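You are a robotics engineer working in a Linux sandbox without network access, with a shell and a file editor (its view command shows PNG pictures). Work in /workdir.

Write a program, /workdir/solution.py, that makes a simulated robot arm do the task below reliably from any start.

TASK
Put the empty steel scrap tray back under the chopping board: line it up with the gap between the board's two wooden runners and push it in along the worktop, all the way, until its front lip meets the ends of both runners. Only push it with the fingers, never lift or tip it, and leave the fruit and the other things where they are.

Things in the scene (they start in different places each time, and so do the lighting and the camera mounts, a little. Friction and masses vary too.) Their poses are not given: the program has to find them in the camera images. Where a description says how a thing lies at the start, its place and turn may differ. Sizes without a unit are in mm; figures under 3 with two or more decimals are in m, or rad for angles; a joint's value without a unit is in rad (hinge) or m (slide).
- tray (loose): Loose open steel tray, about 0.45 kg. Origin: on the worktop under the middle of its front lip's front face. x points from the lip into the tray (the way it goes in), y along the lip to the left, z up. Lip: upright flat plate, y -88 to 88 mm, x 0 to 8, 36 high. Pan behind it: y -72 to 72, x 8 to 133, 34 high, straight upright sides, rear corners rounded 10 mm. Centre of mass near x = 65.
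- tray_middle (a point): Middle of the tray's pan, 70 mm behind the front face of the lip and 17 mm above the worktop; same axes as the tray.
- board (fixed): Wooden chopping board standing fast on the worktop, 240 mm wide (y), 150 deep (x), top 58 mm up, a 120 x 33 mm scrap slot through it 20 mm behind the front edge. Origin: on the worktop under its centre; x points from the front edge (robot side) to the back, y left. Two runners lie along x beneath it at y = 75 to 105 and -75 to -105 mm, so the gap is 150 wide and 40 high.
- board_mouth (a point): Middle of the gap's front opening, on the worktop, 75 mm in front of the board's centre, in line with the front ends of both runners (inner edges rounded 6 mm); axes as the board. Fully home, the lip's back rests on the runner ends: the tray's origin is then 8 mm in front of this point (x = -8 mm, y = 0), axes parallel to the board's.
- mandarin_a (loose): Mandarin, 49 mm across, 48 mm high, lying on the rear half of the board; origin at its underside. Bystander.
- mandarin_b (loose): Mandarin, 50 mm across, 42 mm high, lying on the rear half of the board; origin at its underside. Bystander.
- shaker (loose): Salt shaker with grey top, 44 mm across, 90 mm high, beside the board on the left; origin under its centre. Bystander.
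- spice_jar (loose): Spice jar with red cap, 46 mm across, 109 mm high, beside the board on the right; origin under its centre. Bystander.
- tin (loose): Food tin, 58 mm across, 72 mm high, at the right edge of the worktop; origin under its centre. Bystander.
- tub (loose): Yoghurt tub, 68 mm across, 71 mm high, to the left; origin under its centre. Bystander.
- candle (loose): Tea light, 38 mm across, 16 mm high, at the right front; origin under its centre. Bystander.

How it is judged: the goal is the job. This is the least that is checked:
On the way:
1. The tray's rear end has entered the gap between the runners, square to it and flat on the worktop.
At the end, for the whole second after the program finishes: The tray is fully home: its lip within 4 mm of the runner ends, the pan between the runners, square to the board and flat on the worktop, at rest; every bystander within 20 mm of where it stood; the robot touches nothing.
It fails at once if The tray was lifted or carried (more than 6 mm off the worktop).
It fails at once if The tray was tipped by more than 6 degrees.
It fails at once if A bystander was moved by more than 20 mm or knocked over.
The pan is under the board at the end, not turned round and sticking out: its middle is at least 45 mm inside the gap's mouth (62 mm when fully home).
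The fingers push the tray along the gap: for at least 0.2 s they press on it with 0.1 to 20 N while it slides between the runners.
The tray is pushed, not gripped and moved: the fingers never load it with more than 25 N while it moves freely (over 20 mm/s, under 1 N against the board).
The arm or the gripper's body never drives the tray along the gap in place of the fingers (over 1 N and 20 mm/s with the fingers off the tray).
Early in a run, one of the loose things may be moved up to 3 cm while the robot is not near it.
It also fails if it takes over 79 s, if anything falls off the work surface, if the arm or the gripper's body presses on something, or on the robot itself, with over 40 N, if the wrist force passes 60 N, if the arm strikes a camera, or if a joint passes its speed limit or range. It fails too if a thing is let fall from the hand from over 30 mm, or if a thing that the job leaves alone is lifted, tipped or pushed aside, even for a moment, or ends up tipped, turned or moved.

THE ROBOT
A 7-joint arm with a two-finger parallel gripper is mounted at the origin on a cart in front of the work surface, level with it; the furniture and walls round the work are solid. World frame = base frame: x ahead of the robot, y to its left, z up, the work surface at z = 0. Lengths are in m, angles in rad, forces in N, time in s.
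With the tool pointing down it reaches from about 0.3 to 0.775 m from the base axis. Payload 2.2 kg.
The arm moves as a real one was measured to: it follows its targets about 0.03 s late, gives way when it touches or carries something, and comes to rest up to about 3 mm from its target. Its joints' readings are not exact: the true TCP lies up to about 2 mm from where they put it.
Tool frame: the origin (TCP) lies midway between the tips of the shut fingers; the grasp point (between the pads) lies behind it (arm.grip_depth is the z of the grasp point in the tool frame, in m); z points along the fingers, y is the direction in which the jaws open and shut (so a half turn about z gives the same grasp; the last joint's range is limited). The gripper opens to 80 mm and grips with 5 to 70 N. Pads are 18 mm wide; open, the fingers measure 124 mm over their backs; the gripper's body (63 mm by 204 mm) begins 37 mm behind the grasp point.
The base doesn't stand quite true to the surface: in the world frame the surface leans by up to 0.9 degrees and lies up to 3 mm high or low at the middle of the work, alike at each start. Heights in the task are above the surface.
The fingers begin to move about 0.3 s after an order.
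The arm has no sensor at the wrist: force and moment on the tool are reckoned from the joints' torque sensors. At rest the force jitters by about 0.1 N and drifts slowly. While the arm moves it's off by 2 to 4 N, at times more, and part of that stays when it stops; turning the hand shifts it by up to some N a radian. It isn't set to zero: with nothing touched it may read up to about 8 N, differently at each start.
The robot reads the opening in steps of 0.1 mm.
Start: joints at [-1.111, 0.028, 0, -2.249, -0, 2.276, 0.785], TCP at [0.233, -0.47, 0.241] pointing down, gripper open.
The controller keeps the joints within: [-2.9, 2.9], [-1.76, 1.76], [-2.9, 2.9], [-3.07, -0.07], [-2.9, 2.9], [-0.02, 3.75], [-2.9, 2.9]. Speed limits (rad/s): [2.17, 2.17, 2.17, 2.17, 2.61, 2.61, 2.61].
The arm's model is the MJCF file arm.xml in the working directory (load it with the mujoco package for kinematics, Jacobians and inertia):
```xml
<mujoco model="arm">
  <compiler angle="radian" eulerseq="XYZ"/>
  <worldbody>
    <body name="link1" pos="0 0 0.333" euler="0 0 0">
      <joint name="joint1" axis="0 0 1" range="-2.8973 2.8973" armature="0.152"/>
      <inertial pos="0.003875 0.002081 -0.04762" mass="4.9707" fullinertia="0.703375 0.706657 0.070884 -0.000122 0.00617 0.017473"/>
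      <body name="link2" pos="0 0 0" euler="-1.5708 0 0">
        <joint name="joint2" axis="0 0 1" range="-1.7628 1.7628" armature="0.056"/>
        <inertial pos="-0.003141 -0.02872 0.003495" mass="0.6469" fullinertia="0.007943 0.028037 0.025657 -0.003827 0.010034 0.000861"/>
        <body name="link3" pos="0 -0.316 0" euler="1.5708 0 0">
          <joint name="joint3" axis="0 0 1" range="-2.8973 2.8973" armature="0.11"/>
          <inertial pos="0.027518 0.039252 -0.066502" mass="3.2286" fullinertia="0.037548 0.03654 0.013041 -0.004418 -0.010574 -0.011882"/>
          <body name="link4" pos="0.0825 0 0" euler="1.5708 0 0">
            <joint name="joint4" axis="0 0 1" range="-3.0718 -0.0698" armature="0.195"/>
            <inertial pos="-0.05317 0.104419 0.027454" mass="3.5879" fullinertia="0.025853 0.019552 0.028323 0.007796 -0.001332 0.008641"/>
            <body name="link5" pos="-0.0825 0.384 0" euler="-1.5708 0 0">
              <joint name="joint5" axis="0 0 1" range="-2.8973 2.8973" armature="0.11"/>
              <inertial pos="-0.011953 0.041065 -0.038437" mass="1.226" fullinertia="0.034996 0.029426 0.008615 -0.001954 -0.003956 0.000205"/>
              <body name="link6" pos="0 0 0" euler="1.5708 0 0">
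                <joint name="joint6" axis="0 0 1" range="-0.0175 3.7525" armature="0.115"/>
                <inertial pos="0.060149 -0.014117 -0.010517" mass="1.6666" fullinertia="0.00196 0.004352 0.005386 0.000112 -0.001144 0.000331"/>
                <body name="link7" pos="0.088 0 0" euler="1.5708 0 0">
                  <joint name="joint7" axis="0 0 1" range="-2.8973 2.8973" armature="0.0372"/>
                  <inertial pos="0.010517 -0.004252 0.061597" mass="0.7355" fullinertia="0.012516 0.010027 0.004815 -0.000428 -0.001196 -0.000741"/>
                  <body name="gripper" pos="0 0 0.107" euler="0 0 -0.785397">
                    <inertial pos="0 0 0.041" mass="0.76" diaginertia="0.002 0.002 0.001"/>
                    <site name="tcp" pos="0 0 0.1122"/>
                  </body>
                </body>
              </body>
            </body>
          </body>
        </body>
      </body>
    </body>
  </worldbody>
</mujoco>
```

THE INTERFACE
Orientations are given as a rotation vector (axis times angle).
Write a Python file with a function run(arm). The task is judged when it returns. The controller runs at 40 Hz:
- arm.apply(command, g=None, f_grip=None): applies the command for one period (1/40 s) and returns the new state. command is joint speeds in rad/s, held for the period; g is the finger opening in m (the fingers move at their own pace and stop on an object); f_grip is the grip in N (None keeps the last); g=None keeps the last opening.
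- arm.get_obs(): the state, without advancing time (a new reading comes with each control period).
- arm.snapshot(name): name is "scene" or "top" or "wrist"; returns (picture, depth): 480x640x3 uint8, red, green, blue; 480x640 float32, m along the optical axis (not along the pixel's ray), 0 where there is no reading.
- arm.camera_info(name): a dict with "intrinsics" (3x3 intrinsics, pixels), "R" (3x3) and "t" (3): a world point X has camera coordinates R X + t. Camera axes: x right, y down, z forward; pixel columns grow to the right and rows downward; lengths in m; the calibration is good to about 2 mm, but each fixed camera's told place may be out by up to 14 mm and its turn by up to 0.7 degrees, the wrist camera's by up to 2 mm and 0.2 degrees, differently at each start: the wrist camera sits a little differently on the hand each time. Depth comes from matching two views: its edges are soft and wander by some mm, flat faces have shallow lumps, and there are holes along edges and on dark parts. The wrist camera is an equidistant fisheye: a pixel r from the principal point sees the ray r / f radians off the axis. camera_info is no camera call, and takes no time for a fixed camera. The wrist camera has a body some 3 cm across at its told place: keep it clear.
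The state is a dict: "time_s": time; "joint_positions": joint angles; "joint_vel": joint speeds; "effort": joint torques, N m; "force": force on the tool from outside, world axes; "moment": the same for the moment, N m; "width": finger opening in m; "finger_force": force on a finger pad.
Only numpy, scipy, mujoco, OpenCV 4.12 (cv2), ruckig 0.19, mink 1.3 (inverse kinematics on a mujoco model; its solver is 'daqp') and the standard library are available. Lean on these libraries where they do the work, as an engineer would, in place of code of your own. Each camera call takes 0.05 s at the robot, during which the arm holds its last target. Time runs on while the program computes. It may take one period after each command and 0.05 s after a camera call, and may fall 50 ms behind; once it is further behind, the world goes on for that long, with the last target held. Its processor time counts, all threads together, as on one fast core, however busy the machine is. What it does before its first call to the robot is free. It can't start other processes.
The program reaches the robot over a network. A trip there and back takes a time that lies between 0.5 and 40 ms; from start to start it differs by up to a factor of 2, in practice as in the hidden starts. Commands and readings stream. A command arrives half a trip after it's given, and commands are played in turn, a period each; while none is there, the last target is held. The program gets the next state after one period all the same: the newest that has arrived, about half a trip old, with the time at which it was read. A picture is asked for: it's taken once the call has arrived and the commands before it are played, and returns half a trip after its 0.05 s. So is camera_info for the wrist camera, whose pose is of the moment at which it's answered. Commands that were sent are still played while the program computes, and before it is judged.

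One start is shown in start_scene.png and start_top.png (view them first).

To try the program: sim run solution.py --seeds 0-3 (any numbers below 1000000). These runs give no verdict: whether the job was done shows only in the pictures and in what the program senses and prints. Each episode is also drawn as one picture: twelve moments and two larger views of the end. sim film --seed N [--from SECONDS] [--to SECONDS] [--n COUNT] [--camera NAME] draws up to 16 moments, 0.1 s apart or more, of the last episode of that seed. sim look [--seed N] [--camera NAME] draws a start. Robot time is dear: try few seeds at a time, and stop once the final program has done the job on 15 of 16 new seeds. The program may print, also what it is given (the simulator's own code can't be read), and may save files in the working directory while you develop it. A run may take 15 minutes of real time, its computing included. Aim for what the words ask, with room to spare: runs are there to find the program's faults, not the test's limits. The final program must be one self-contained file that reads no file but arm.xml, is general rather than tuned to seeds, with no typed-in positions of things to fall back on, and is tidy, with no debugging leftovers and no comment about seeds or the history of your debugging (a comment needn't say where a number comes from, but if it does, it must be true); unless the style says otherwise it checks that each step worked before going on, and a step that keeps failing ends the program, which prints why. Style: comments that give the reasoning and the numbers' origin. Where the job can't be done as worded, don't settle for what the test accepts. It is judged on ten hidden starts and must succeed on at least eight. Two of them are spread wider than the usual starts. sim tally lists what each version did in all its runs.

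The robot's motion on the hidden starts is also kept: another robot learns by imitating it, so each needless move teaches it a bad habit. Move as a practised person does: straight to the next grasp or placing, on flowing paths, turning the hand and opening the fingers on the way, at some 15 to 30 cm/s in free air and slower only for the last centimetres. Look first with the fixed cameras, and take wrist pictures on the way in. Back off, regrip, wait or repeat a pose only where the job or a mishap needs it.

View /workdir/start_scene.png

View /workdir/start_top.png

```bash
cd /workdir; ls -la; sim --help; sim run --help; sim look --help; nproc; python -V
```

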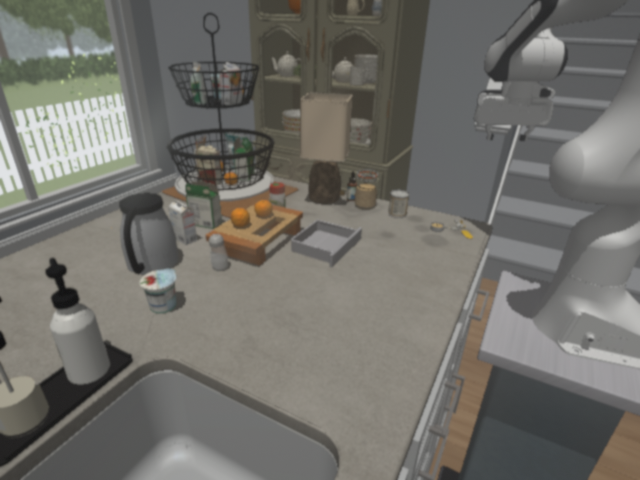

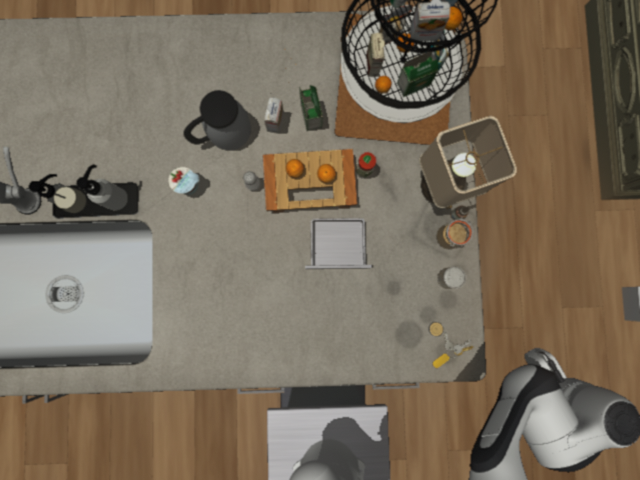

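```text
total 680
drwxr-xr-x  3 agent agent   4096 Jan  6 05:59 .
drwxr-xr-x 23 root  root    4096 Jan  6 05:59 ..
-rw-r--r--  1 agent agent   2537 Jan  1  1970 arm.xml
drwxr-xr-x  2 agent agent   4096 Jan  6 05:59 pics
-rw-r--r--  1 agent agent 325011 Jan  1  1970 start_scene.png
-rw-r--r--  1 agent agent 351560 Jan  1  1970 start_top.png
usage: sim [-h] {run,look,film,tally} ...

positional arguments:
  {run,look,film,tally}

options:
  -h, --help            show this help message and exit
usage: sim run [-h] [--seeds SEEDS] [--film] program

positional arguments:
  program

options:
  -h, --help     show this help message and exit
  --seeds SEEDS
  --film
usage: sim look [-h] [--seed SEED] [--camera CAMERA]

options:
  -h, --help       show this help message and exit
  --seed SEED
  --camera CAMERA
4
Python 3.13.15
```

```bash
cd /workdir; mkdir -p d; cat > grab.py <<'E'
import numpy as np, pickle, os, time
def run(arm):
    o={}
    for n in ("top","scene","wrist"):
        o[n]=(arm.snapshot(n),arm.camera_info(n))
    o['obs']=arm.get_obs()
    print(o['obs'],[o[n][1] for n in ("top","scene","wrist")],arm.grip_depth,[a for a in dir(arm) if a[0]!='_'])
    pickle.dump(o,open('d/g%d.pkl'%time.time_ns(),'wb'))
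E
time sim run grab.py --seeds 0-5; ls d pics
```

```text
seed 0: ran (1.61 s, 0.16 s of it while the program computed)
  peaks (forces smoothed over 0.04 s; joint_speed as a share of its limit): {'wrist_N': 0.04, 'joint_speed': 0.0}
  printed:
    {'time_s': 0.3083, 'joint_positions': array([-1.11109767e+00,  2.77375239e-02,  9.84105032e-05, -2.25031244e+00,
            4.55020550e-05,  2.27614281e+00,  7.85414502e-01]), 'joint_vel': array([ 9.91851214e-05,  4.52108771e-04, -2.74531486e-04,  1.11259348e-03,
           -2.05669934e-05,  5.43323669e-05, -3.79956880e-04]), 'effort': array([ -1.29912904, -30.92250444,  -1.20732259,  22.72692677,
             0.30016828,   2.81915008,   0.06286602]), 'force': array([ 1.33153155,  0.97675789, -1.90382709]), 'moment': array([ 0.16110696, -0.13034217,  0.04191604]), 'finger_force': 0.0, 'width': 0.08053500000000001} [{'intrinsics': array([[505.28581202,   0.        , 317.87386454],
           [  0.        , 505.28581202, 241.30531652],
           [  0.        ,   0.        ,   1.        ]]), 'R': array([[-0.00300095, -0.99999326, -0.00211739],
           [-0.99621947,  0.00317345, -0.08681421],
           [ 0.08682034,  0.00184886, -0.99622227]]), 't': array([0.04624494, 0.59121704, 1.33254372])}, {'intrinsics': array([[415.93877425,   0.        , 316.6057222 ],
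           [  0.        , 415.93877425, 241.85680487],
           [  0.        ,   0.        ,   1.        ]]), 'R': array([[-0.89620981, -0.44235636, -0.03359793],
           [-0.18538134,  0.44223143, -0.87753354],
           [ 0.4030406 , -0.78022575, -0.47833676]]), 't': array([0.49601647, 0.15016568, 0.84066159])}, {'intrinsics': array([[371.64829954,   0.        , 319.25548859],
           [  0.        , 371.64829954, 242.51969587],
           [  0.        ,   0.        ,   1.        ]]), 'R': array([[-8.96068767e-01, -4.43914764e-01,  6.67904673e-04],
           [-4.18067917e-01,  8.44399343e-01,  3.34976069e-01],
           [-1.49264801e-01,  2.99882364e-01, -9.42226399e-01]]), 't': array([-0.02325084,  0.45077454,  0.51279877])}] -0.0088 ['IKError', 'apply', 'camera_info', 'get_obs', 'grip_depth', 'snapshot']
seed 1: ran (1.55 s, 0.1 s of it while the program computed)
  peaks (forces smoothed over 0.04 s; joint_speed as a share of its limit): {'wrist_N': 0.04, 'joint_speed': 0.0}
  printed:
    {'time_s': 0.25, 'joint_positions': array([-1.11110410e+00,  2.77300348e-02,  1.03867017e-04, -2.25032132e+00,
            3.27783142e-05,  2.27613997e+00,  7.85407236e-01]), 'joint_vel': array([-8.65162049e-05, -3.79270160e-04, -4.26294716e-04, -3.34923137e-04,
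           -4.12177354e-04, -7.79956029e-04,  4.02075401e-04]), 'effort': array([ 3.82481590e-01, -3.01808250e+01,  3.79084377e-01,  2.14436587e+01,
            4.57646916e-01,  2.41843994e+00,  5.77122615e-03]), 'force': array([-0.31869292, -2.1214238 , -0.56918267]), 'moment': array([-0.00956471,  0.01352579, -0.05490765]), 'finger_force': 0.0, 'width': 0.08053500000000001} [{'intrinsics': array([[505.28581202,   0.        , 317.87386454],
           [  0.        , 505.28581202, 241.30531652],
           [  0.        ,   0.        ,   1.        ]]), 'R': array([[-0.0189905 , -0.99981523, -0.00297804],
           [-0.9978331 ,  0.01914035, -0.06295046],
           [ 0.06299583,  0.00177612, -0.99801221]]), 't': array([0.04713576, 0.54789641, 1.33597753])}, {'intrinsics': array([[415.93877425,   0.        , 316.6057222 ],
           [  0.        , 415.93877425, 241.85680487],
           [  0.        ,   0.        ,   1.        ]]), 'R': array([[-0.87404434, -0.48547036, -0.01910566],
           [-0.2186288 ,  0.42813015, -0.87687286],
           [ 0.43387549, -0.76224871, -0.48034254]]), 't': array([0.5471408 , 0.15696295, 0.82811576])}, {'intrinsics': array([[371.64829954,   0.        , 319.25548859],
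           [  0.        , 371.64829954, 242.51969587],
           [  0.        ,   0.        ,   1.        ]]), 'R': array([[-8.96068755e-01, -4.43914789e-01,  6.67955088e-04],
           [-4.18067905e-01,  8.44399297e-01,  3.34976200e-01],
           [-1.49264910e-01,  2.99882456e-01, -9.42226352e-01]]), 't': array([-0.02325022,  0.45077467,  0.51279842])}] -0.0088 ['IKError', 'apply', 'camera_info', 'get_obs', 'grip_depth', 'snapshot']
seed 2: ran (1.61 s, 0.16 s of it while the program computed)
  peaks (forces smoothed over 0.04 s; joint_speed as a share of its limit): {'wrist_N': 0.04, 'joint_speed': 0.0}
  printed:
    {'time_s': 0.3083, 'joint_positions': array([-1.11110413e+00,  2.77336253e-02,  9.47967874e-05, -2.25031544e+00,
            4.32853718e-05,  2.27614381e+00,  7.85417635e-01]), 'joint_vel': array([-4.46876640e-04,  9.59368915e-04,  2.45638238e-04,  1.42216654e-03,
            7.33589180e-04, -1.01979826e-03,  4.77008138e-05]), 'effort': array([ -0.28307393, -30.93462941,  -0.29970638,  22.63430701,
             0.31078352,   2.749978  ,   0.07750517]), 'force': array([-0.05887791, -0.09993934, -2.0388377 ]), 'moment': array([ 0.05361909, -0.14853183,  0.00172789]), 'finger_force': 0.0, 'width': 0.08053500000000001} [{'intrinsics': array([[505.28581202,   0.        , 317.87386454],
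           [  0.        , 505.28581202, 241.30531652],
           [  0.        ,   0.        ,   1.        ]]), 'R': array([[-0.03053511, -0.99947723, -0.01062442],
           [-0.99564257,  0.03135151, -0.08782348],
           [ 0.08811066,  0.00789643, -0.99607939]]), 't': array([0.0516563 , 0.57701516, 1.35974721])}, {'intrinsics': array([[415.93877425,   0.        , 316.6057222 ],
           [  0.        , 415.93877425, 241.85680487],
           [  0.        ,   0.        ,   1.        ]]), 'R': array([[-0.88015986, -0.47450902, -0.01264127],
           [-0.22102841,  0.43325962, -0.87374627],
           [ 0.42007744, -0.76624232, -0.48621771]]), 't': array([0.50489769, 0.15635405, 0.83944883])}, {'intrinsics': array([[371.64829954,   0.        , 319.25548859],
           [  0.        , 371.64829954, 242.51969587],
           [  0.        ,   0.        ,   1.        ]]), 'R': array([[-8.96068767e-01, -4.43914764e-01,  6.67904673e-04],
           [-4.18067917e-01,  8.44399343e-01,  3.34976069e-01],
           [-1.49264801e-01,  2.99882364e-01, -9.42226399e-01]]), 't': array([-0.02324921,  0.45077507,  0.51279788])}] -0.0088 ['IKError', 'apply', 'camera_info', 'get_obs', 'grip_depth', 'snapshot']
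seed 3: ran (1.57 s, 0.12 s of it while the program computed)
  peaks (forces smoothed over 0.04 s; joint_speed as a share of its limit): {'wrist_N': 0.04, 'joint_speed': 0.0}
  printed:
    {'time_s': 0.275, 'joint_positions': array([-1.11110171e+00,  2.77386081e-02,  9.82089064e-05, -2.25031879e+00,
            3.74607340e-05,  2.27614629e+00,  7.85410869e-01]), 'joint_vel': array([-6.23637360e-04,  1.29847552e-03,  9.65711304e-05,  9.34680795e-05,
            6.56787045e-04, -5.84197078e-04,  2.43310978e-04]), 'effort': array([ -0.83251742, -29.0985283 ,  -0.87858329,  21.11618684,
             0.43083204,   2.4787942 ,   0.12926096]), 'force': array([0.6623098 , 0.73945841, 1.42656167]), 'moment': array([-0.01099746, -0.06310174,  0.03493423]), 'finger_force': 0.0, 'width': 0.08053500000000001} [{'intrinsics': array([[505.28581202,   0.        , 317.87386454],
           [  0.        , 505.28581202, 241.30531652],
           [  0.        ,   0.        ,   1.        ]]), 'R': array([[-0.01218846, -0.99992373, -0.001994  ],
           [-0.99743521,  0.01229874, -0.07051052],
           [ 0.07052967,  0.00112947, -0.99750904]]), 't': array([0.03141882, 0.56782916, 1.36233729])}, {'intrinsics': array([[415.93877425,   0.        , 316.6057222 ],
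           [  0.        , 415.93877425, 241.85680487],
           [  0.        ,   0.        ,   1.        ]]), 'R': array([[-0.87346135, -0.48683621,  0.00746861],
           [-0.23606473,  0.41002208, -0.88099678],
           [ 0.42583884, -0.77127971, -0.4730633 ]]), 't': array([0.52009988, 0.18295548, 0.84319345])}, {'intrinsics': array([[371.64829954,   0.        , 319.25548859],
           [  0.        , 371.64829954, 242.51969587],
           [  0.        ,   0.        ,   1.        ]]), 'R': array([[-8.96068633e-01, -4.43915035e-01,  6.67949512e-04],
           [-4.18068186e-01,  8.44399277e-01,  3.34975899e-01],
           [-1.49264854e-01,  2.99882147e-01, -9.42226460e-01]]), 't': array([-0.02325037,  0.45077498,  0.51279864])}] -0.0088 ['IKError', 'apply', 'camera_info', 'get_obs', 'grip_depth', 'snapshot']
seed 4: ran (1.54 s, 0.09 s of it while the program computed)
  peaks (forces smoothed over 0.04 s; joint_speed as a share of its limit): {'wrist_N': 0.04, 'joint_speed': 0.0}
  printed:
    {'time_s': 0.2417, 'joint_positions': array([-1.11110002e+00,  2.77331628e-02,  1.01140950e-04, -2.25032026e+00,
            3.48418654e-05,  2.27614167e+00,  7.85420857e-01]), 'joint_vel': array([-1.45206634e-04, -1.48197841e-04, -4.46077316e-04, -2.43300612e-04,
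           -8.05310513e-05,  1.00096035e-03,  3.87217337e-04]), 'effort': array([  1.01558906, -30.15847769,   1.1119113 ,  22.1279229 ,
             0.91833769,   2.69992246,   0.2108149 ]), 'force': array([-2.85791278, -0.9332571 , -0.46667524]), 'moment': array([-0.1567639 ,  0.41156365,  0.13217647]), 'finger_force': 0.0, 'width': 0.08053500000000001} [{'intrinsics': array([[505.28581202,   0.        , 317.87386454],
           [  0.        , 505.28581202, 241.30531652],
           [  0.        ,   0.        ,   1.        ]]), 'R': array([[-0.03817967, -0.99926997,  0.00135797],
           [-0.99529779,  0.03790677, -0.08913692],
           [ 0.08902037, -0.00475481, -0.99601846]]), 't': array([0.04730581, 0.58529564, 1.31421727])}, {'intrinsics': array([[415.93877425,   0.        , 316.6057222 ],
           [  0.        , 415.93877425, 241.85680487],
           [  0.        ,   0.        ,   1.        ]]), 'R': array([[-0.87970734, -0.47551321, -0.00147599],
           [-0.23111578,  0.4302766 , -0.87260961],
           [ 0.41557249, -0.76729996, -0.48841609]]), 't': array([0.525305  , 0.17455508, 0.8629898 ])}, {'intrinsics': array([[371.64829954,   0.        , 319.25548859],
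           [  0.        , 371.64829954, 242.51969587],
           [  0.        ,   0.        ,   1.        ]]), 'R': array([[-8.96068665e-01, -4.43914971e-01,  6.67860576e-04],
           [-4.18068112e-01,  8.44399213e-01,  3.34976153e-01],
           [-1.49264870e-01,  2.99882423e-01, -9.42226369e-01]]), 't': array([-0.02325025,  0.45077454,  0.51279839])}] -0.0088 ['IKError', 'apply', 'camera_info', 'get_obs', 'grip_depth', 'snapshot']
seed 5: ran (1.51 s, 0.06 s of it while the program computed)
  peaks (forces smoothed over 0.04 s; joint_speed as a share of its limit): {'wrist_N': 0.04, 'joint_speed': 0.0}
  printed:
    {'time_s': 0.2083, 'joint_positions': array([-1.11110950e+00,  2.77304530e-02,  1.03450104e-04, -2.25031140e+00,
            3.84765750e-05,  2.27614143e+00,  7.85416844e-01]), 'joint_vel': array([-2.83151333e-04,  4.63894770e-04, -4.81082298e-05,  1.49885360e-04,
           -1.57009599e-05, -4.75180352e-04, -4.53399489e-04]), 'effort': array([ 2.08521901e-01, -2.97418418e+01,  2.20099446e-01,  2.12287100e+01,
            6.84210965e-01,  2.15481125e+00,  7.87267745e-03]), 'force': array([-0.36892071, -1.2979755 , -0.43456037]), 'moment': array([-0.45647475,  0.14926305, -0.05774552]), 'finger_force': 0.0, 'width': 0.08053500000000001} [{'intrinsics': array([[505.28581202,   0.        , 317.87386454],
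           [  0.        , 505.28581202, 241.30531652],
           [  0.        ,   0.        ,   1.        ]]), 'R': array([[-0.02524414, -0.99968069, -0.00111533],
           [-0.99499006,  0.02523362, -0.09673703],
           [ 0.09673428, -0.0013323 , -0.99530935]]), 't': array([0.04272046, 0.57568908, 1.34372895])}, {'intrinsics': array([[415.93877425,   0.        , 316.6057222 ],
           [  0.        , 415.93877425, 241.85680487],
           [  0.        ,   0.        ,   1.        ]]), 'R': array([[-0.87226637, -0.48864542, -0.01941709],
           [-0.20320859,  0.39828475, -0.89446941],
           [ 0.44481191, -0.77626987, -0.44670734]]), 't': array([0.54778111, 0.18493206, 0.83427367])}, {'intrinsics': array([[371.64829954,   0.        , 319.25548859],
           [  0.        , 371.64829954, 242.51969587],
           [  0.        ,   0.        ,   1.        ]]), 'R': array([[-8.96068739e-01, -4.43914822e-01,  6.67893079e-04],
           [-4.18067990e-01,  8.44399346e-01,  3.34975970e-01],
           [-1.49264767e-01,  2.99882270e-01, -9.42226434e-01]]), 't': array([-0.02324952,  0.45077511,  0.51279811])}] -0.0088 ['IKError', 'apply', 'camera_info', 'get_obs', 'grip_depth', 'snapshot']
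6 run
d:
g1799215272945478889.pkl
g1799215274722981463.pkl
g1799215275140170487.pkl
g1799215275774737964.pkl
g1799215286830100658.pkl
g1799215291100583788.pkl

pics:

real	1m15.600s
user	0m0.037s
sys	0m0.008s
```

```bash
cd /workdir; cat > v.py <<'E'
import numpy as np,pickle,glob,cv2
rows=[]
for f in sorted(glob.glob('d/g*.pkl')):
    o=pickle.load(open(f,'rb'))
    (im,d),ci=o['top']
    K,R,t=ci['intrinsics'],ci['R'],ci['t']
    v,u=np.mgrid[:480,:640]
    P=(np.stack([(u-K[0,2])/K[0,0]*d,(v-K[1,2])/K[1,1]*d,d],-1)-t)@R
    z=P[...,2]
    c=cv2.applyColorMap(np.clip((z+.02)/.1*255,0,255).astype('uint8'),cv2.COLORMAP_JET);c[d==0]=0
    s=np.s_[120:330,210:430]
    rows.append(cv2.resize(np.vstack([im[...,::-1][s],c[s]]),None,fx=1.5,fy=1.5,interpolation=cv2.INTER_NEAREST))
cv2.imwrite('pics/a.png',np.hstack(rows))
cv2.imwrite('pics/w.png',o['wrist'][0][0][...,::-1])
E
python v.py; sim look --seed 11 --camera top; sim look --seed 12
```

View /workdir/pics/a.png

View /workdir/pics/w.png

```text
picture: /workdir/pics/look_1.png
picture: /workdir/pics/look_2.png
```

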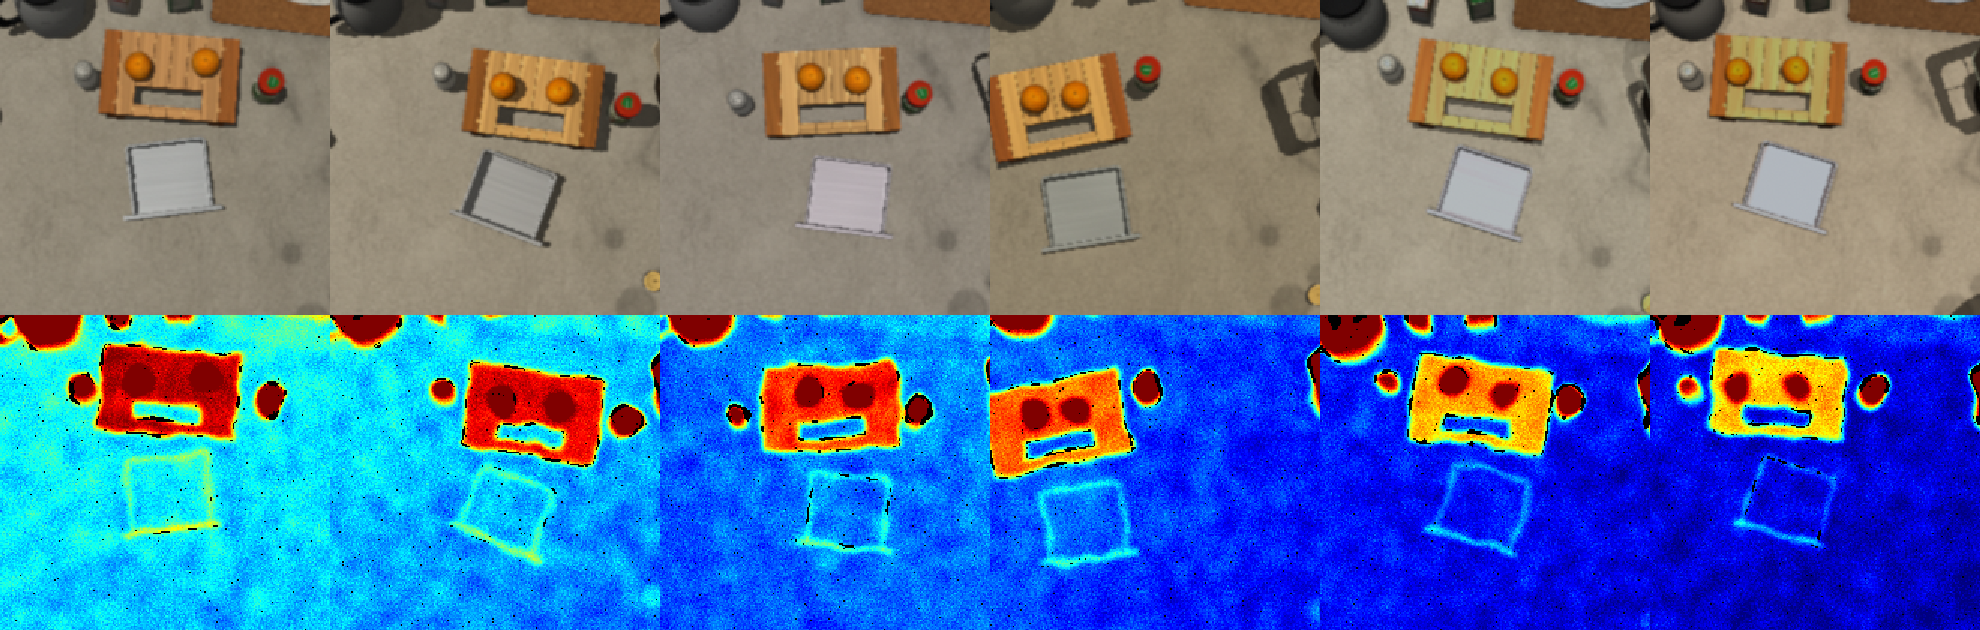

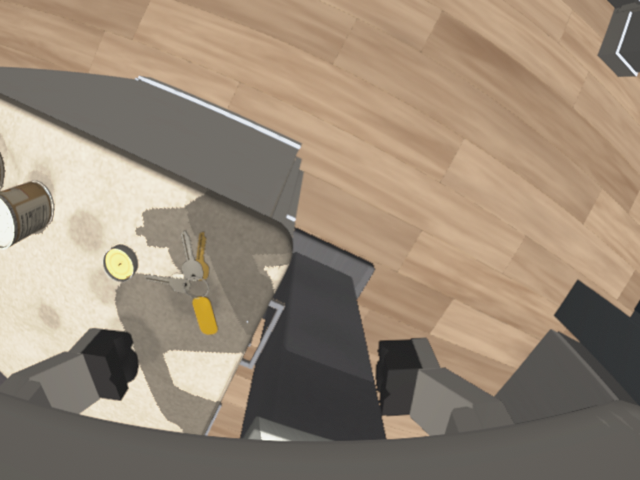

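```bash
cd /workdir; cat > base.py <<'E'
import numpy as np, cv2, mujoco
from scipy.spatial.transform import Rotation
DT=1/40
def rot2(a): return np.array([[np.cos(a),-np.sin(a)],[np.sin(a),np.cos(a)]])
def rays(ci,fish,step=1):
    K=ci['intrinsics'];v,u=np.mgrid[:480:step,:640:step]
    x=(u-K[0,2])/K[0,0];y=(v-K[1,2])/K[1,1]
    if fish:
        r=np.maximum(np.hypot(x,y),1e-9);s=np.tan(r)/r;x=x*s;y=y*s
    return np.stack([x,y,np.ones_like(x)],-1)
def cloud(d,ci,fish,step=1):
    return (rays(ci,fish,step)*d[::step,::step,None]-ci['t'])@ci['R']
def plane(P):
    A=np.c_[P[:,:2],np.ones(len(P))];k=np.abs(P[:,2])<.04
    c=np.array([0,0,np.median(P[k,2])])
    for tol in (.02,.01,.005,.004):
        k=np.abs(P[:,2]-A@c)<tol;c=np.linalg.lstsq(A[k],P[k,2],rcond=None)[0]
    return c
def coarse(d,ci):
    P=cloud(d,ci,False)[d>0];P=P[(P[:,0]>.22)&(P[:,0]<.85)&(abs(P[:,1])<.35)]
    c=plane(P[::7]);h=P[:,2]-P[:,:2]@c[:2]-c[2]
    res=.004;o=np.array([.2,-.36]);n=180
    ij=np.round((P[:,:2]-o)/res).astype(int);f=ij[:,0]*n+ij[:,1]
    S=np.bincount(f,np.clip(h,-.01,.075),n*n).reshape(n,n).astype('f4');W=np.bincount(f,None,n*n).reshape(n,n).astype('f4')
    H=cv2.GaussianBlur(S,(0,0),.6)/(cv2.GaussianBlur(W,(0,0),.6)+1e-3)
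    def find(img,shape,half):
        g=np.stack(np.mgrid[-half:half+1,-half:half+1],-1)*res;best=(-9,)
        for a in np.radians(np.arange(-45,46,3)):
            p=g@rot2(a);T=shape(p[...,0],p[...,1]).astype('f4')
            m=cv2.matchTemplate(img,T,cv2.TM_CCORR);i=np.unravel_index(m.argmax(),m.shape)
            if m[i]>best[0]:best=(m[i],*(o+(np.array(i)+half)*res),a)
        return np.array(best)
    def bs(x,y):
        i=(abs(x)<.075)&(abs(y)<.12);s=(abs(x+.0385)<.0165)&(abs(y)<.06);e=(abs(x)<.09)&(abs(y)<.135)
        T=1.*(i&~s);return (T-(e&~i)-s)/T.sum()
    b=find((abs(H-.064)<.02).astype('f4'),bs,41)
    def ts(x,y):
        x=x+.07
        dd=np.minimum(abs(np.maximum(abs(x-.0675)-.0635,abs(y)-.07)),np.hypot(x-.004,np.maximum(abs(y)-.086,0)))
        r=np.exp(-.5*(dd/.004)**2);w=np.exp(-.5*(dd/.012)**2);return r/r.sum()-w/w.sum()
    t=find(np.where(cv2.dilate(H,np.ones((3,3)))>.04,0,H).astype('f4'),ts,34)
    t[1:3]-=rot2(t[3])@[.07,0]
    return b,t,c
class Kin:
    def __init__(s):
        s.m=mujoco.MjModel.from_xml_path('arm.xml');s.d=mujoco.MjData(s.m)
    def fk(s,q):
        s.d.qpos[:]=q;mujoco.mj_kinematics(s.m,s.d);mujoco.mj_comPos(s.m,s.d)
        return s.d.site_xpos[0].copy(),s.d.site_xmat[0].reshape(3,3).copy()
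    def ik(s,q,p,R,n=3):
        q=q.copy();J=np.zeros((6,7))
        for _ in range(n):
            p0,R0=s.fk(q);mujoco.mj_jacSite(s.m,s.d,J[:3],J[3:],0)
            e=np.r_[p-p0,Rotation.from_matrix(R@R0.T).as_rotvec()]
            Ji=J.T@np.linalg.inv(J@J.T+1e-5*np.eye(6));z=np.zeros(7);z[2]=-.05*q[2]
            q+=Ji@e+z-Ji@J@z
        return q
def toolR(yaw,tilt): return Rotation.from_euler('ZYX',[yaw,-tilt,np.pi]).as_matrix()
E
cat > t.py <<'E'
from base import *
import pickle,glob,time
np.set_printoptions(precision=3,suppress=True)
k=Kin()
for f in sorted(glob.glob('d/g*.pkl')):
    o=pickle.load(open(f,'rb'));(im,d),ci=o['top'];t0=time.time()
    b,t,c=coarse(d,ci);r=rot2(b[3]).T@(t[1:3]+rot2(t[3])@[.065,0]-b[1:3])+[.075,0]
    print(b,t,c,'com rel mouth',r,np.degrees(t[3]-b[3]),time.time()-t0)
p,R=k.fk(o['obs']['joint_positions']);ci=o['wrist'][1]
print(R,R.T@(-ci['R'].T@ci['t']-p),ci['R']@R)
for x in (.28,.32,.36,.45,.55):
  for tl in (0,.26,.35):print(x,tl,k.ik(np.array([0,0,0,-2.3,0,2.3,.78]),np.array([x,0,.015]),toolR(0,tl),40))
E
python t.py
```

```text
[0.506 0.752 0.028 0.105] [0.005 0.534 0.025 0.105] [0.012 0.003 0.009] com rel mouth [-0.077  0.019] 0.0 0.6121201515197754
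[ 0.893  0.728 -0.044 -0.157] [ 0.005  0.496  0.036 -0.419] [ 0.019  0.008 -0.001] com rel mouth [-0.104  0.026] -15.000000000000002 0.12662792205810547
[0.898 0.732 0.008 0.052] [ 0.005  0.474 -0.013 -0.105] [ 0.009 -0.006 -0.002] com rel mouth [-0.119 -0.017] -9.0 0.0829770565032959
[0.762 0.684 0.192 0.157] [0.005 0.438 0.153 0.105] [ 0.008  0.014 -0.007] com rel mouth [-0.109 -0.004] -2.9999999999999996 0.07364344596862793
[ 0.876  0.752  0.024 -0.157] [ 0.005  0.509  0.046 -0.314] [ 0.008  0.006 -0.013] com rel mouth [-0.104 -0.027] -9.0 0.0831906795501709
[0.654 0.752 0.088 0.   ] [ 0.005  0.509  0.094 -0.314] [ 0.011  0.005 -0.018] com rel mouth [-0.106 -0.014] -18.0 0.07056474685668945
[[ 0.444 -0.896 -0.001]
 [-0.896 -0.444  0.002]
 [-0.002 -0.    -1.   ]] [ 0.072  0.023 -0.092] [[ 0.     1.    -0.001]
 [-0.943 -0.    -0.333]
 [-0.333  0.001  0.943]]
0.28 0 [ 0.     0.213 -0.    -3.027  0.     3.239  0.785]
0.28 0.26 [ 0.137  0.402 -0.152 -3.107 -0.1    3.768  0.878]
0.28 0.35 [-32.169  -1.603   2.34  -15.626   8.855  33.277  25.187]
0.32 0 [ 0.     0.244 -0.    -2.915 -0.     3.16   0.785]
0.32 0.26 [ 0.001  0.376 -0.002 -3.013 -0.001  3.649  0.787]
0.32 0.35 [-0.057 -2.669 -0.05  -4.19  -0.018  1.871  0.771]
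0.36 0 [ 0.     0.285 -0.    -2.8   -0.     3.086  0.785]
0.36 0.26 [ 0.001  0.378 -0.001 -2.911 -0.001  3.549  0.786]
0.36 0.35 [ 0.002  0.442 -0.002 -2.931 -0.001  3.722  0.787]
0.45 0 [-0.     0.401 -0.    -2.525 -0.     2.926  0.785]
0.45 0.26 [ 0.     0.438 -0.    -2.658 -0.     3.356  0.786]
0.45 0.35 [ 0.001  0.475 -0.001 -2.688 -0.001  3.513  0.786]
0.55 0 [-0.     0.561 -0.    -2.185 -0.     2.746  0.785]
0.55 0.26 [ 0.     0.557 -0.    -2.344  0.001  3.161  0.785]
0.55 0.35 [-0.     0.575  0.    -2.383  0.001  3.308  0.784]
```

```bash
cd /workdir; sed -i 's/b=find((abs(H-.064)<.02)/b=find((H>.03)/; s/return b,t,c/coarse.H=H;return b,t,c/' base.py; cat > t.py <<'E'
from base import *
import pickle,glob,time
np.set_printoptions(precision=3,suppress=True)
L=[]
for f in sorted(glob.glob('d/g*.pkl')):
    o=pickle.load(open(f,'rb'));(im,d),ci=o['top'];t0=time.time()
    b,t,c=coarse(d,ci);r=rot2(b[3]).T@(t[1:3]+rot2(t[3])@[.065,0]-b[1:3])+[.075,0]
    print(b,t,c,'com rel mouth',r,np.degrees(t[3]-b[3]),time.time()-t0)
    L.append(cv2.applyColorMap(np.clip((coarse.H[::-1,::-1]+.01)/.085*255,0,255).astype('uint8'),2))
cv2.imwrite('pics/a.png',cv2.resize(np.vstack([np.hstack(L[:3]),np.hstack(L[3:])]),None,fx=2.5,fy=2.5))
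E
python t.py
```

View /workdir/pics/a.png

```text
[ 0.505  0.752  0.028 -0.367] [0.005 0.534 0.025 0.105] [0.012 0.003 0.009] com rel mouth [-0.069 -0.052] 27.0 0.7386090755462646
[ 0.887  0.728 -0.044 -0.157] [ 0.005  0.496  0.036 -0.419] [ 0.019  0.008 -0.001] com rel mouth [-0.104  0.026] -15.000000000000002 0.1598505973815918
[0.871 0.732 0.008 0.052] [ 0.005  0.474 -0.013 -0.105] [ 0.009 -0.006 -0.002] com rel mouth [-0.119 -0.017] -9.0 0.07425904273986816
[0.795 0.688 0.192 0.209] [0.005 0.438 0.153 0.105] [ 0.008  0.014 -0.007] com rel mouth [-0.113  0.007] -6.000000000000001 0.07100272178649902
[ 0.852  0.752  0.024 -0.157] [ 0.005  0.509  0.046 -0.314] [ 0.008  0.006 -0.013] com rel mouth [-0.104 -0.027] -9.0 0.07872653007507324
[0.636 0.752 0.088 0.052] [ 0.005  0.509  0.094 -0.314] [ 0.011  0.005 -0.018] com rel mouth [-0.106 -0.005] -21.0 0.07476186752319336
```

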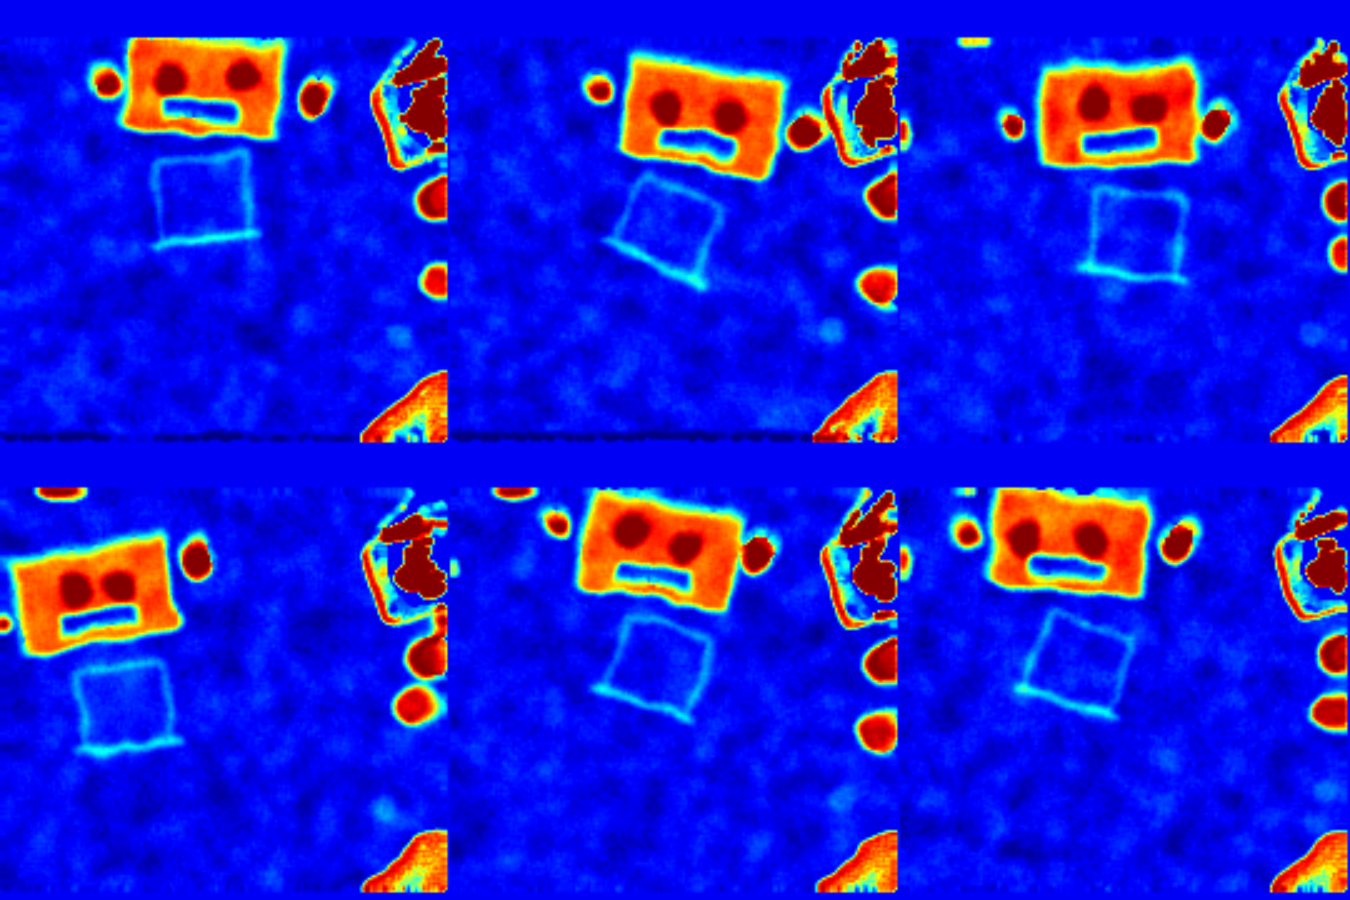

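```bash
cd /workdir; sed -i 's/(P\[:,0\]<.85)&(abs(P\[:,1\])<.35)/(P[:,0]<.98)\&(abs(P[:,1])<.42)/; s/o=np.array(\[.2,-.36\]);n=180/o=np.array([.2,-.44]);n=220/' base.py; python t.py
cat base.py > e1.py; cat >> e1.py <<'E'
import pickle,time
def run(arm):
    k=Kin();(im,d)=arm.snapshot('top');ci=arm.camera_info('top');b,t,c=coarse(d,ci)
    o=dict(top=((im,d),ci),b=b,t=t,shots=[],log=[])
    st=dict(q=arm.get_obs()['joint_positions'].copy());p,R=k.fk(st['q']);st['x']=np.r_[p,np.arctan2(R[1,0],R[0,0]),0]
    def step(x):
        q=k.ik(st['q'],x[:3],toolR(x[3],x[4]));ob=arm.apply((q-st['q'])/DT,g=.08);st['q']=q;st['x']=x
        o['log'].append((x,q,ob))
    def go(x,T):
        a=st['x']
        for u in np.arange(1,int(T/DT)+1)/int(T/DT):step(a+(x-a)*(10*u**3-15*u**4+6*u**5))
    def shot():
        for i in range(4):step(st['x'])
        o['shots'].append((arm.snapshot('wrist'),arm.camera_info('wrist'),arm.get_obs()))
    def at(x,y,z):return np.r_[t[1:3]+rot2(t[3])@[x,y],z,t[3],.3]
    go(at(.06,0,.16),2.6);shot()
    go(at(.06,0,.11),.6);shot()
    go(at(.03,0,.06),.6);shot()
    pickle.dump(o,open('d/w%d.pkl'%time.time_ns(),'wb'))
E
sim run e1.py --seeds 0-3
cat > v.py <<'E'
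from base import *
import pickle,glob
rows=[]
for f in sorted(glob.glob('d/w*.pkl'))[:2]:
    o=pickle.load(open(f,'rb'));a=[];b=[]
    for (im,d),ci,ob in o['shots']:
        z=cloud(d,ci,True)[...,2]
        c=cv2.applyColorMap(np.clip((z+.01)/.085*255,0,255).astype('uint8'),2);c[d==0]=0
        a.append(im[...,::-1]);b.append(c)
    rows+= [np.hstack(a),np.hstack(b)]
cv2.imwrite('pics/a.png',np.vstack(rows))
E
python v.py
```

View /workdir/pics/a.png

```text
[ 0.914  0.78   0.032 -0.105] [0.005 0.534 0.025 0.105] [0.013 0.003 0.008] com rel mouth [-0.105 -0.019] 12.000000000000002 0.4234738349914551
[ 0.889  0.728 -0.044 -0.157] [ 0.005  0.496  0.036 -0.419] [ 0.019  0.007 -0.001] com rel mouth [-0.104  0.026] -15.000000000000002 0.1144709587097168
[0.87  0.732 0.008 0.052] [ 0.005  0.474 -0.013 -0.105] [ 0.01  -0.006 -0.002] com rel mouth [-0.119 -0.017] -9.0 0.11281132698059082
[0.912 0.684 0.208 0.209] [0.005 0.438 0.153 0.105] [ 0.01   0.013 -0.008] com rel mouth [-0.112 -0.01 ] -6.000000000000001 0.0842752456665039
[ 0.887  0.756  0.024 -0.209] [ 0.005  0.509  0.046 -0.314] [ 0.01   0.005 -0.013] com rel mouth [-0.106 -0.037] -5.999999999999999 0.13483047485351562
[ 0.905  0.768  0.084 -0.105] [ 0.005  0.509  0.094 -0.314] [ 0.013  0.003 -0.019] com rel mouth [-0.12  -0.031] -12.0 0.08769345283508301
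seed 0: ran (5.81 s, 0.26 s of it while the program computed)
  peaks (forces smoothed over 0.04 s; joint_speed as a share of its limit): {'wrist_N': 2.11, 'joint_speed': 0.4}
seed 1: ran (5.65 s, 0.09 s of it while the program computed)
  peaks (forces smoothed over 0.04 s; joint_speed as a share of its limit): {'wrist_N': 2.06, 'joint_speed': 0.5}
seed 2: ran (5.72 s, 0.16 s of it while the program computed)
  peaks (forces smoothed over 0.04 s; joint_speed as a share of its limit): {'wrist_N': 1.99, 'joint_speed': 0.37}
seed 3: ran (5.67 s, 0.12 s of it while the program computed)
  peaks (forces smoothed over 0.04 s; joint_speed as a share of its limit): {'wrist_N': 2.07, 'joint_speed': 0.36}
seed 0 drawn, picture: /workdir/pics/film_10_0.png
seed 1 drawn, picture: /workdir/pics/film_10_1.png
seed 2 drawn, picture: /workdir/pics/film_10_2.png
seed 3 drawn, picture: /workdir/pics/film_10_3.png
4 run
```

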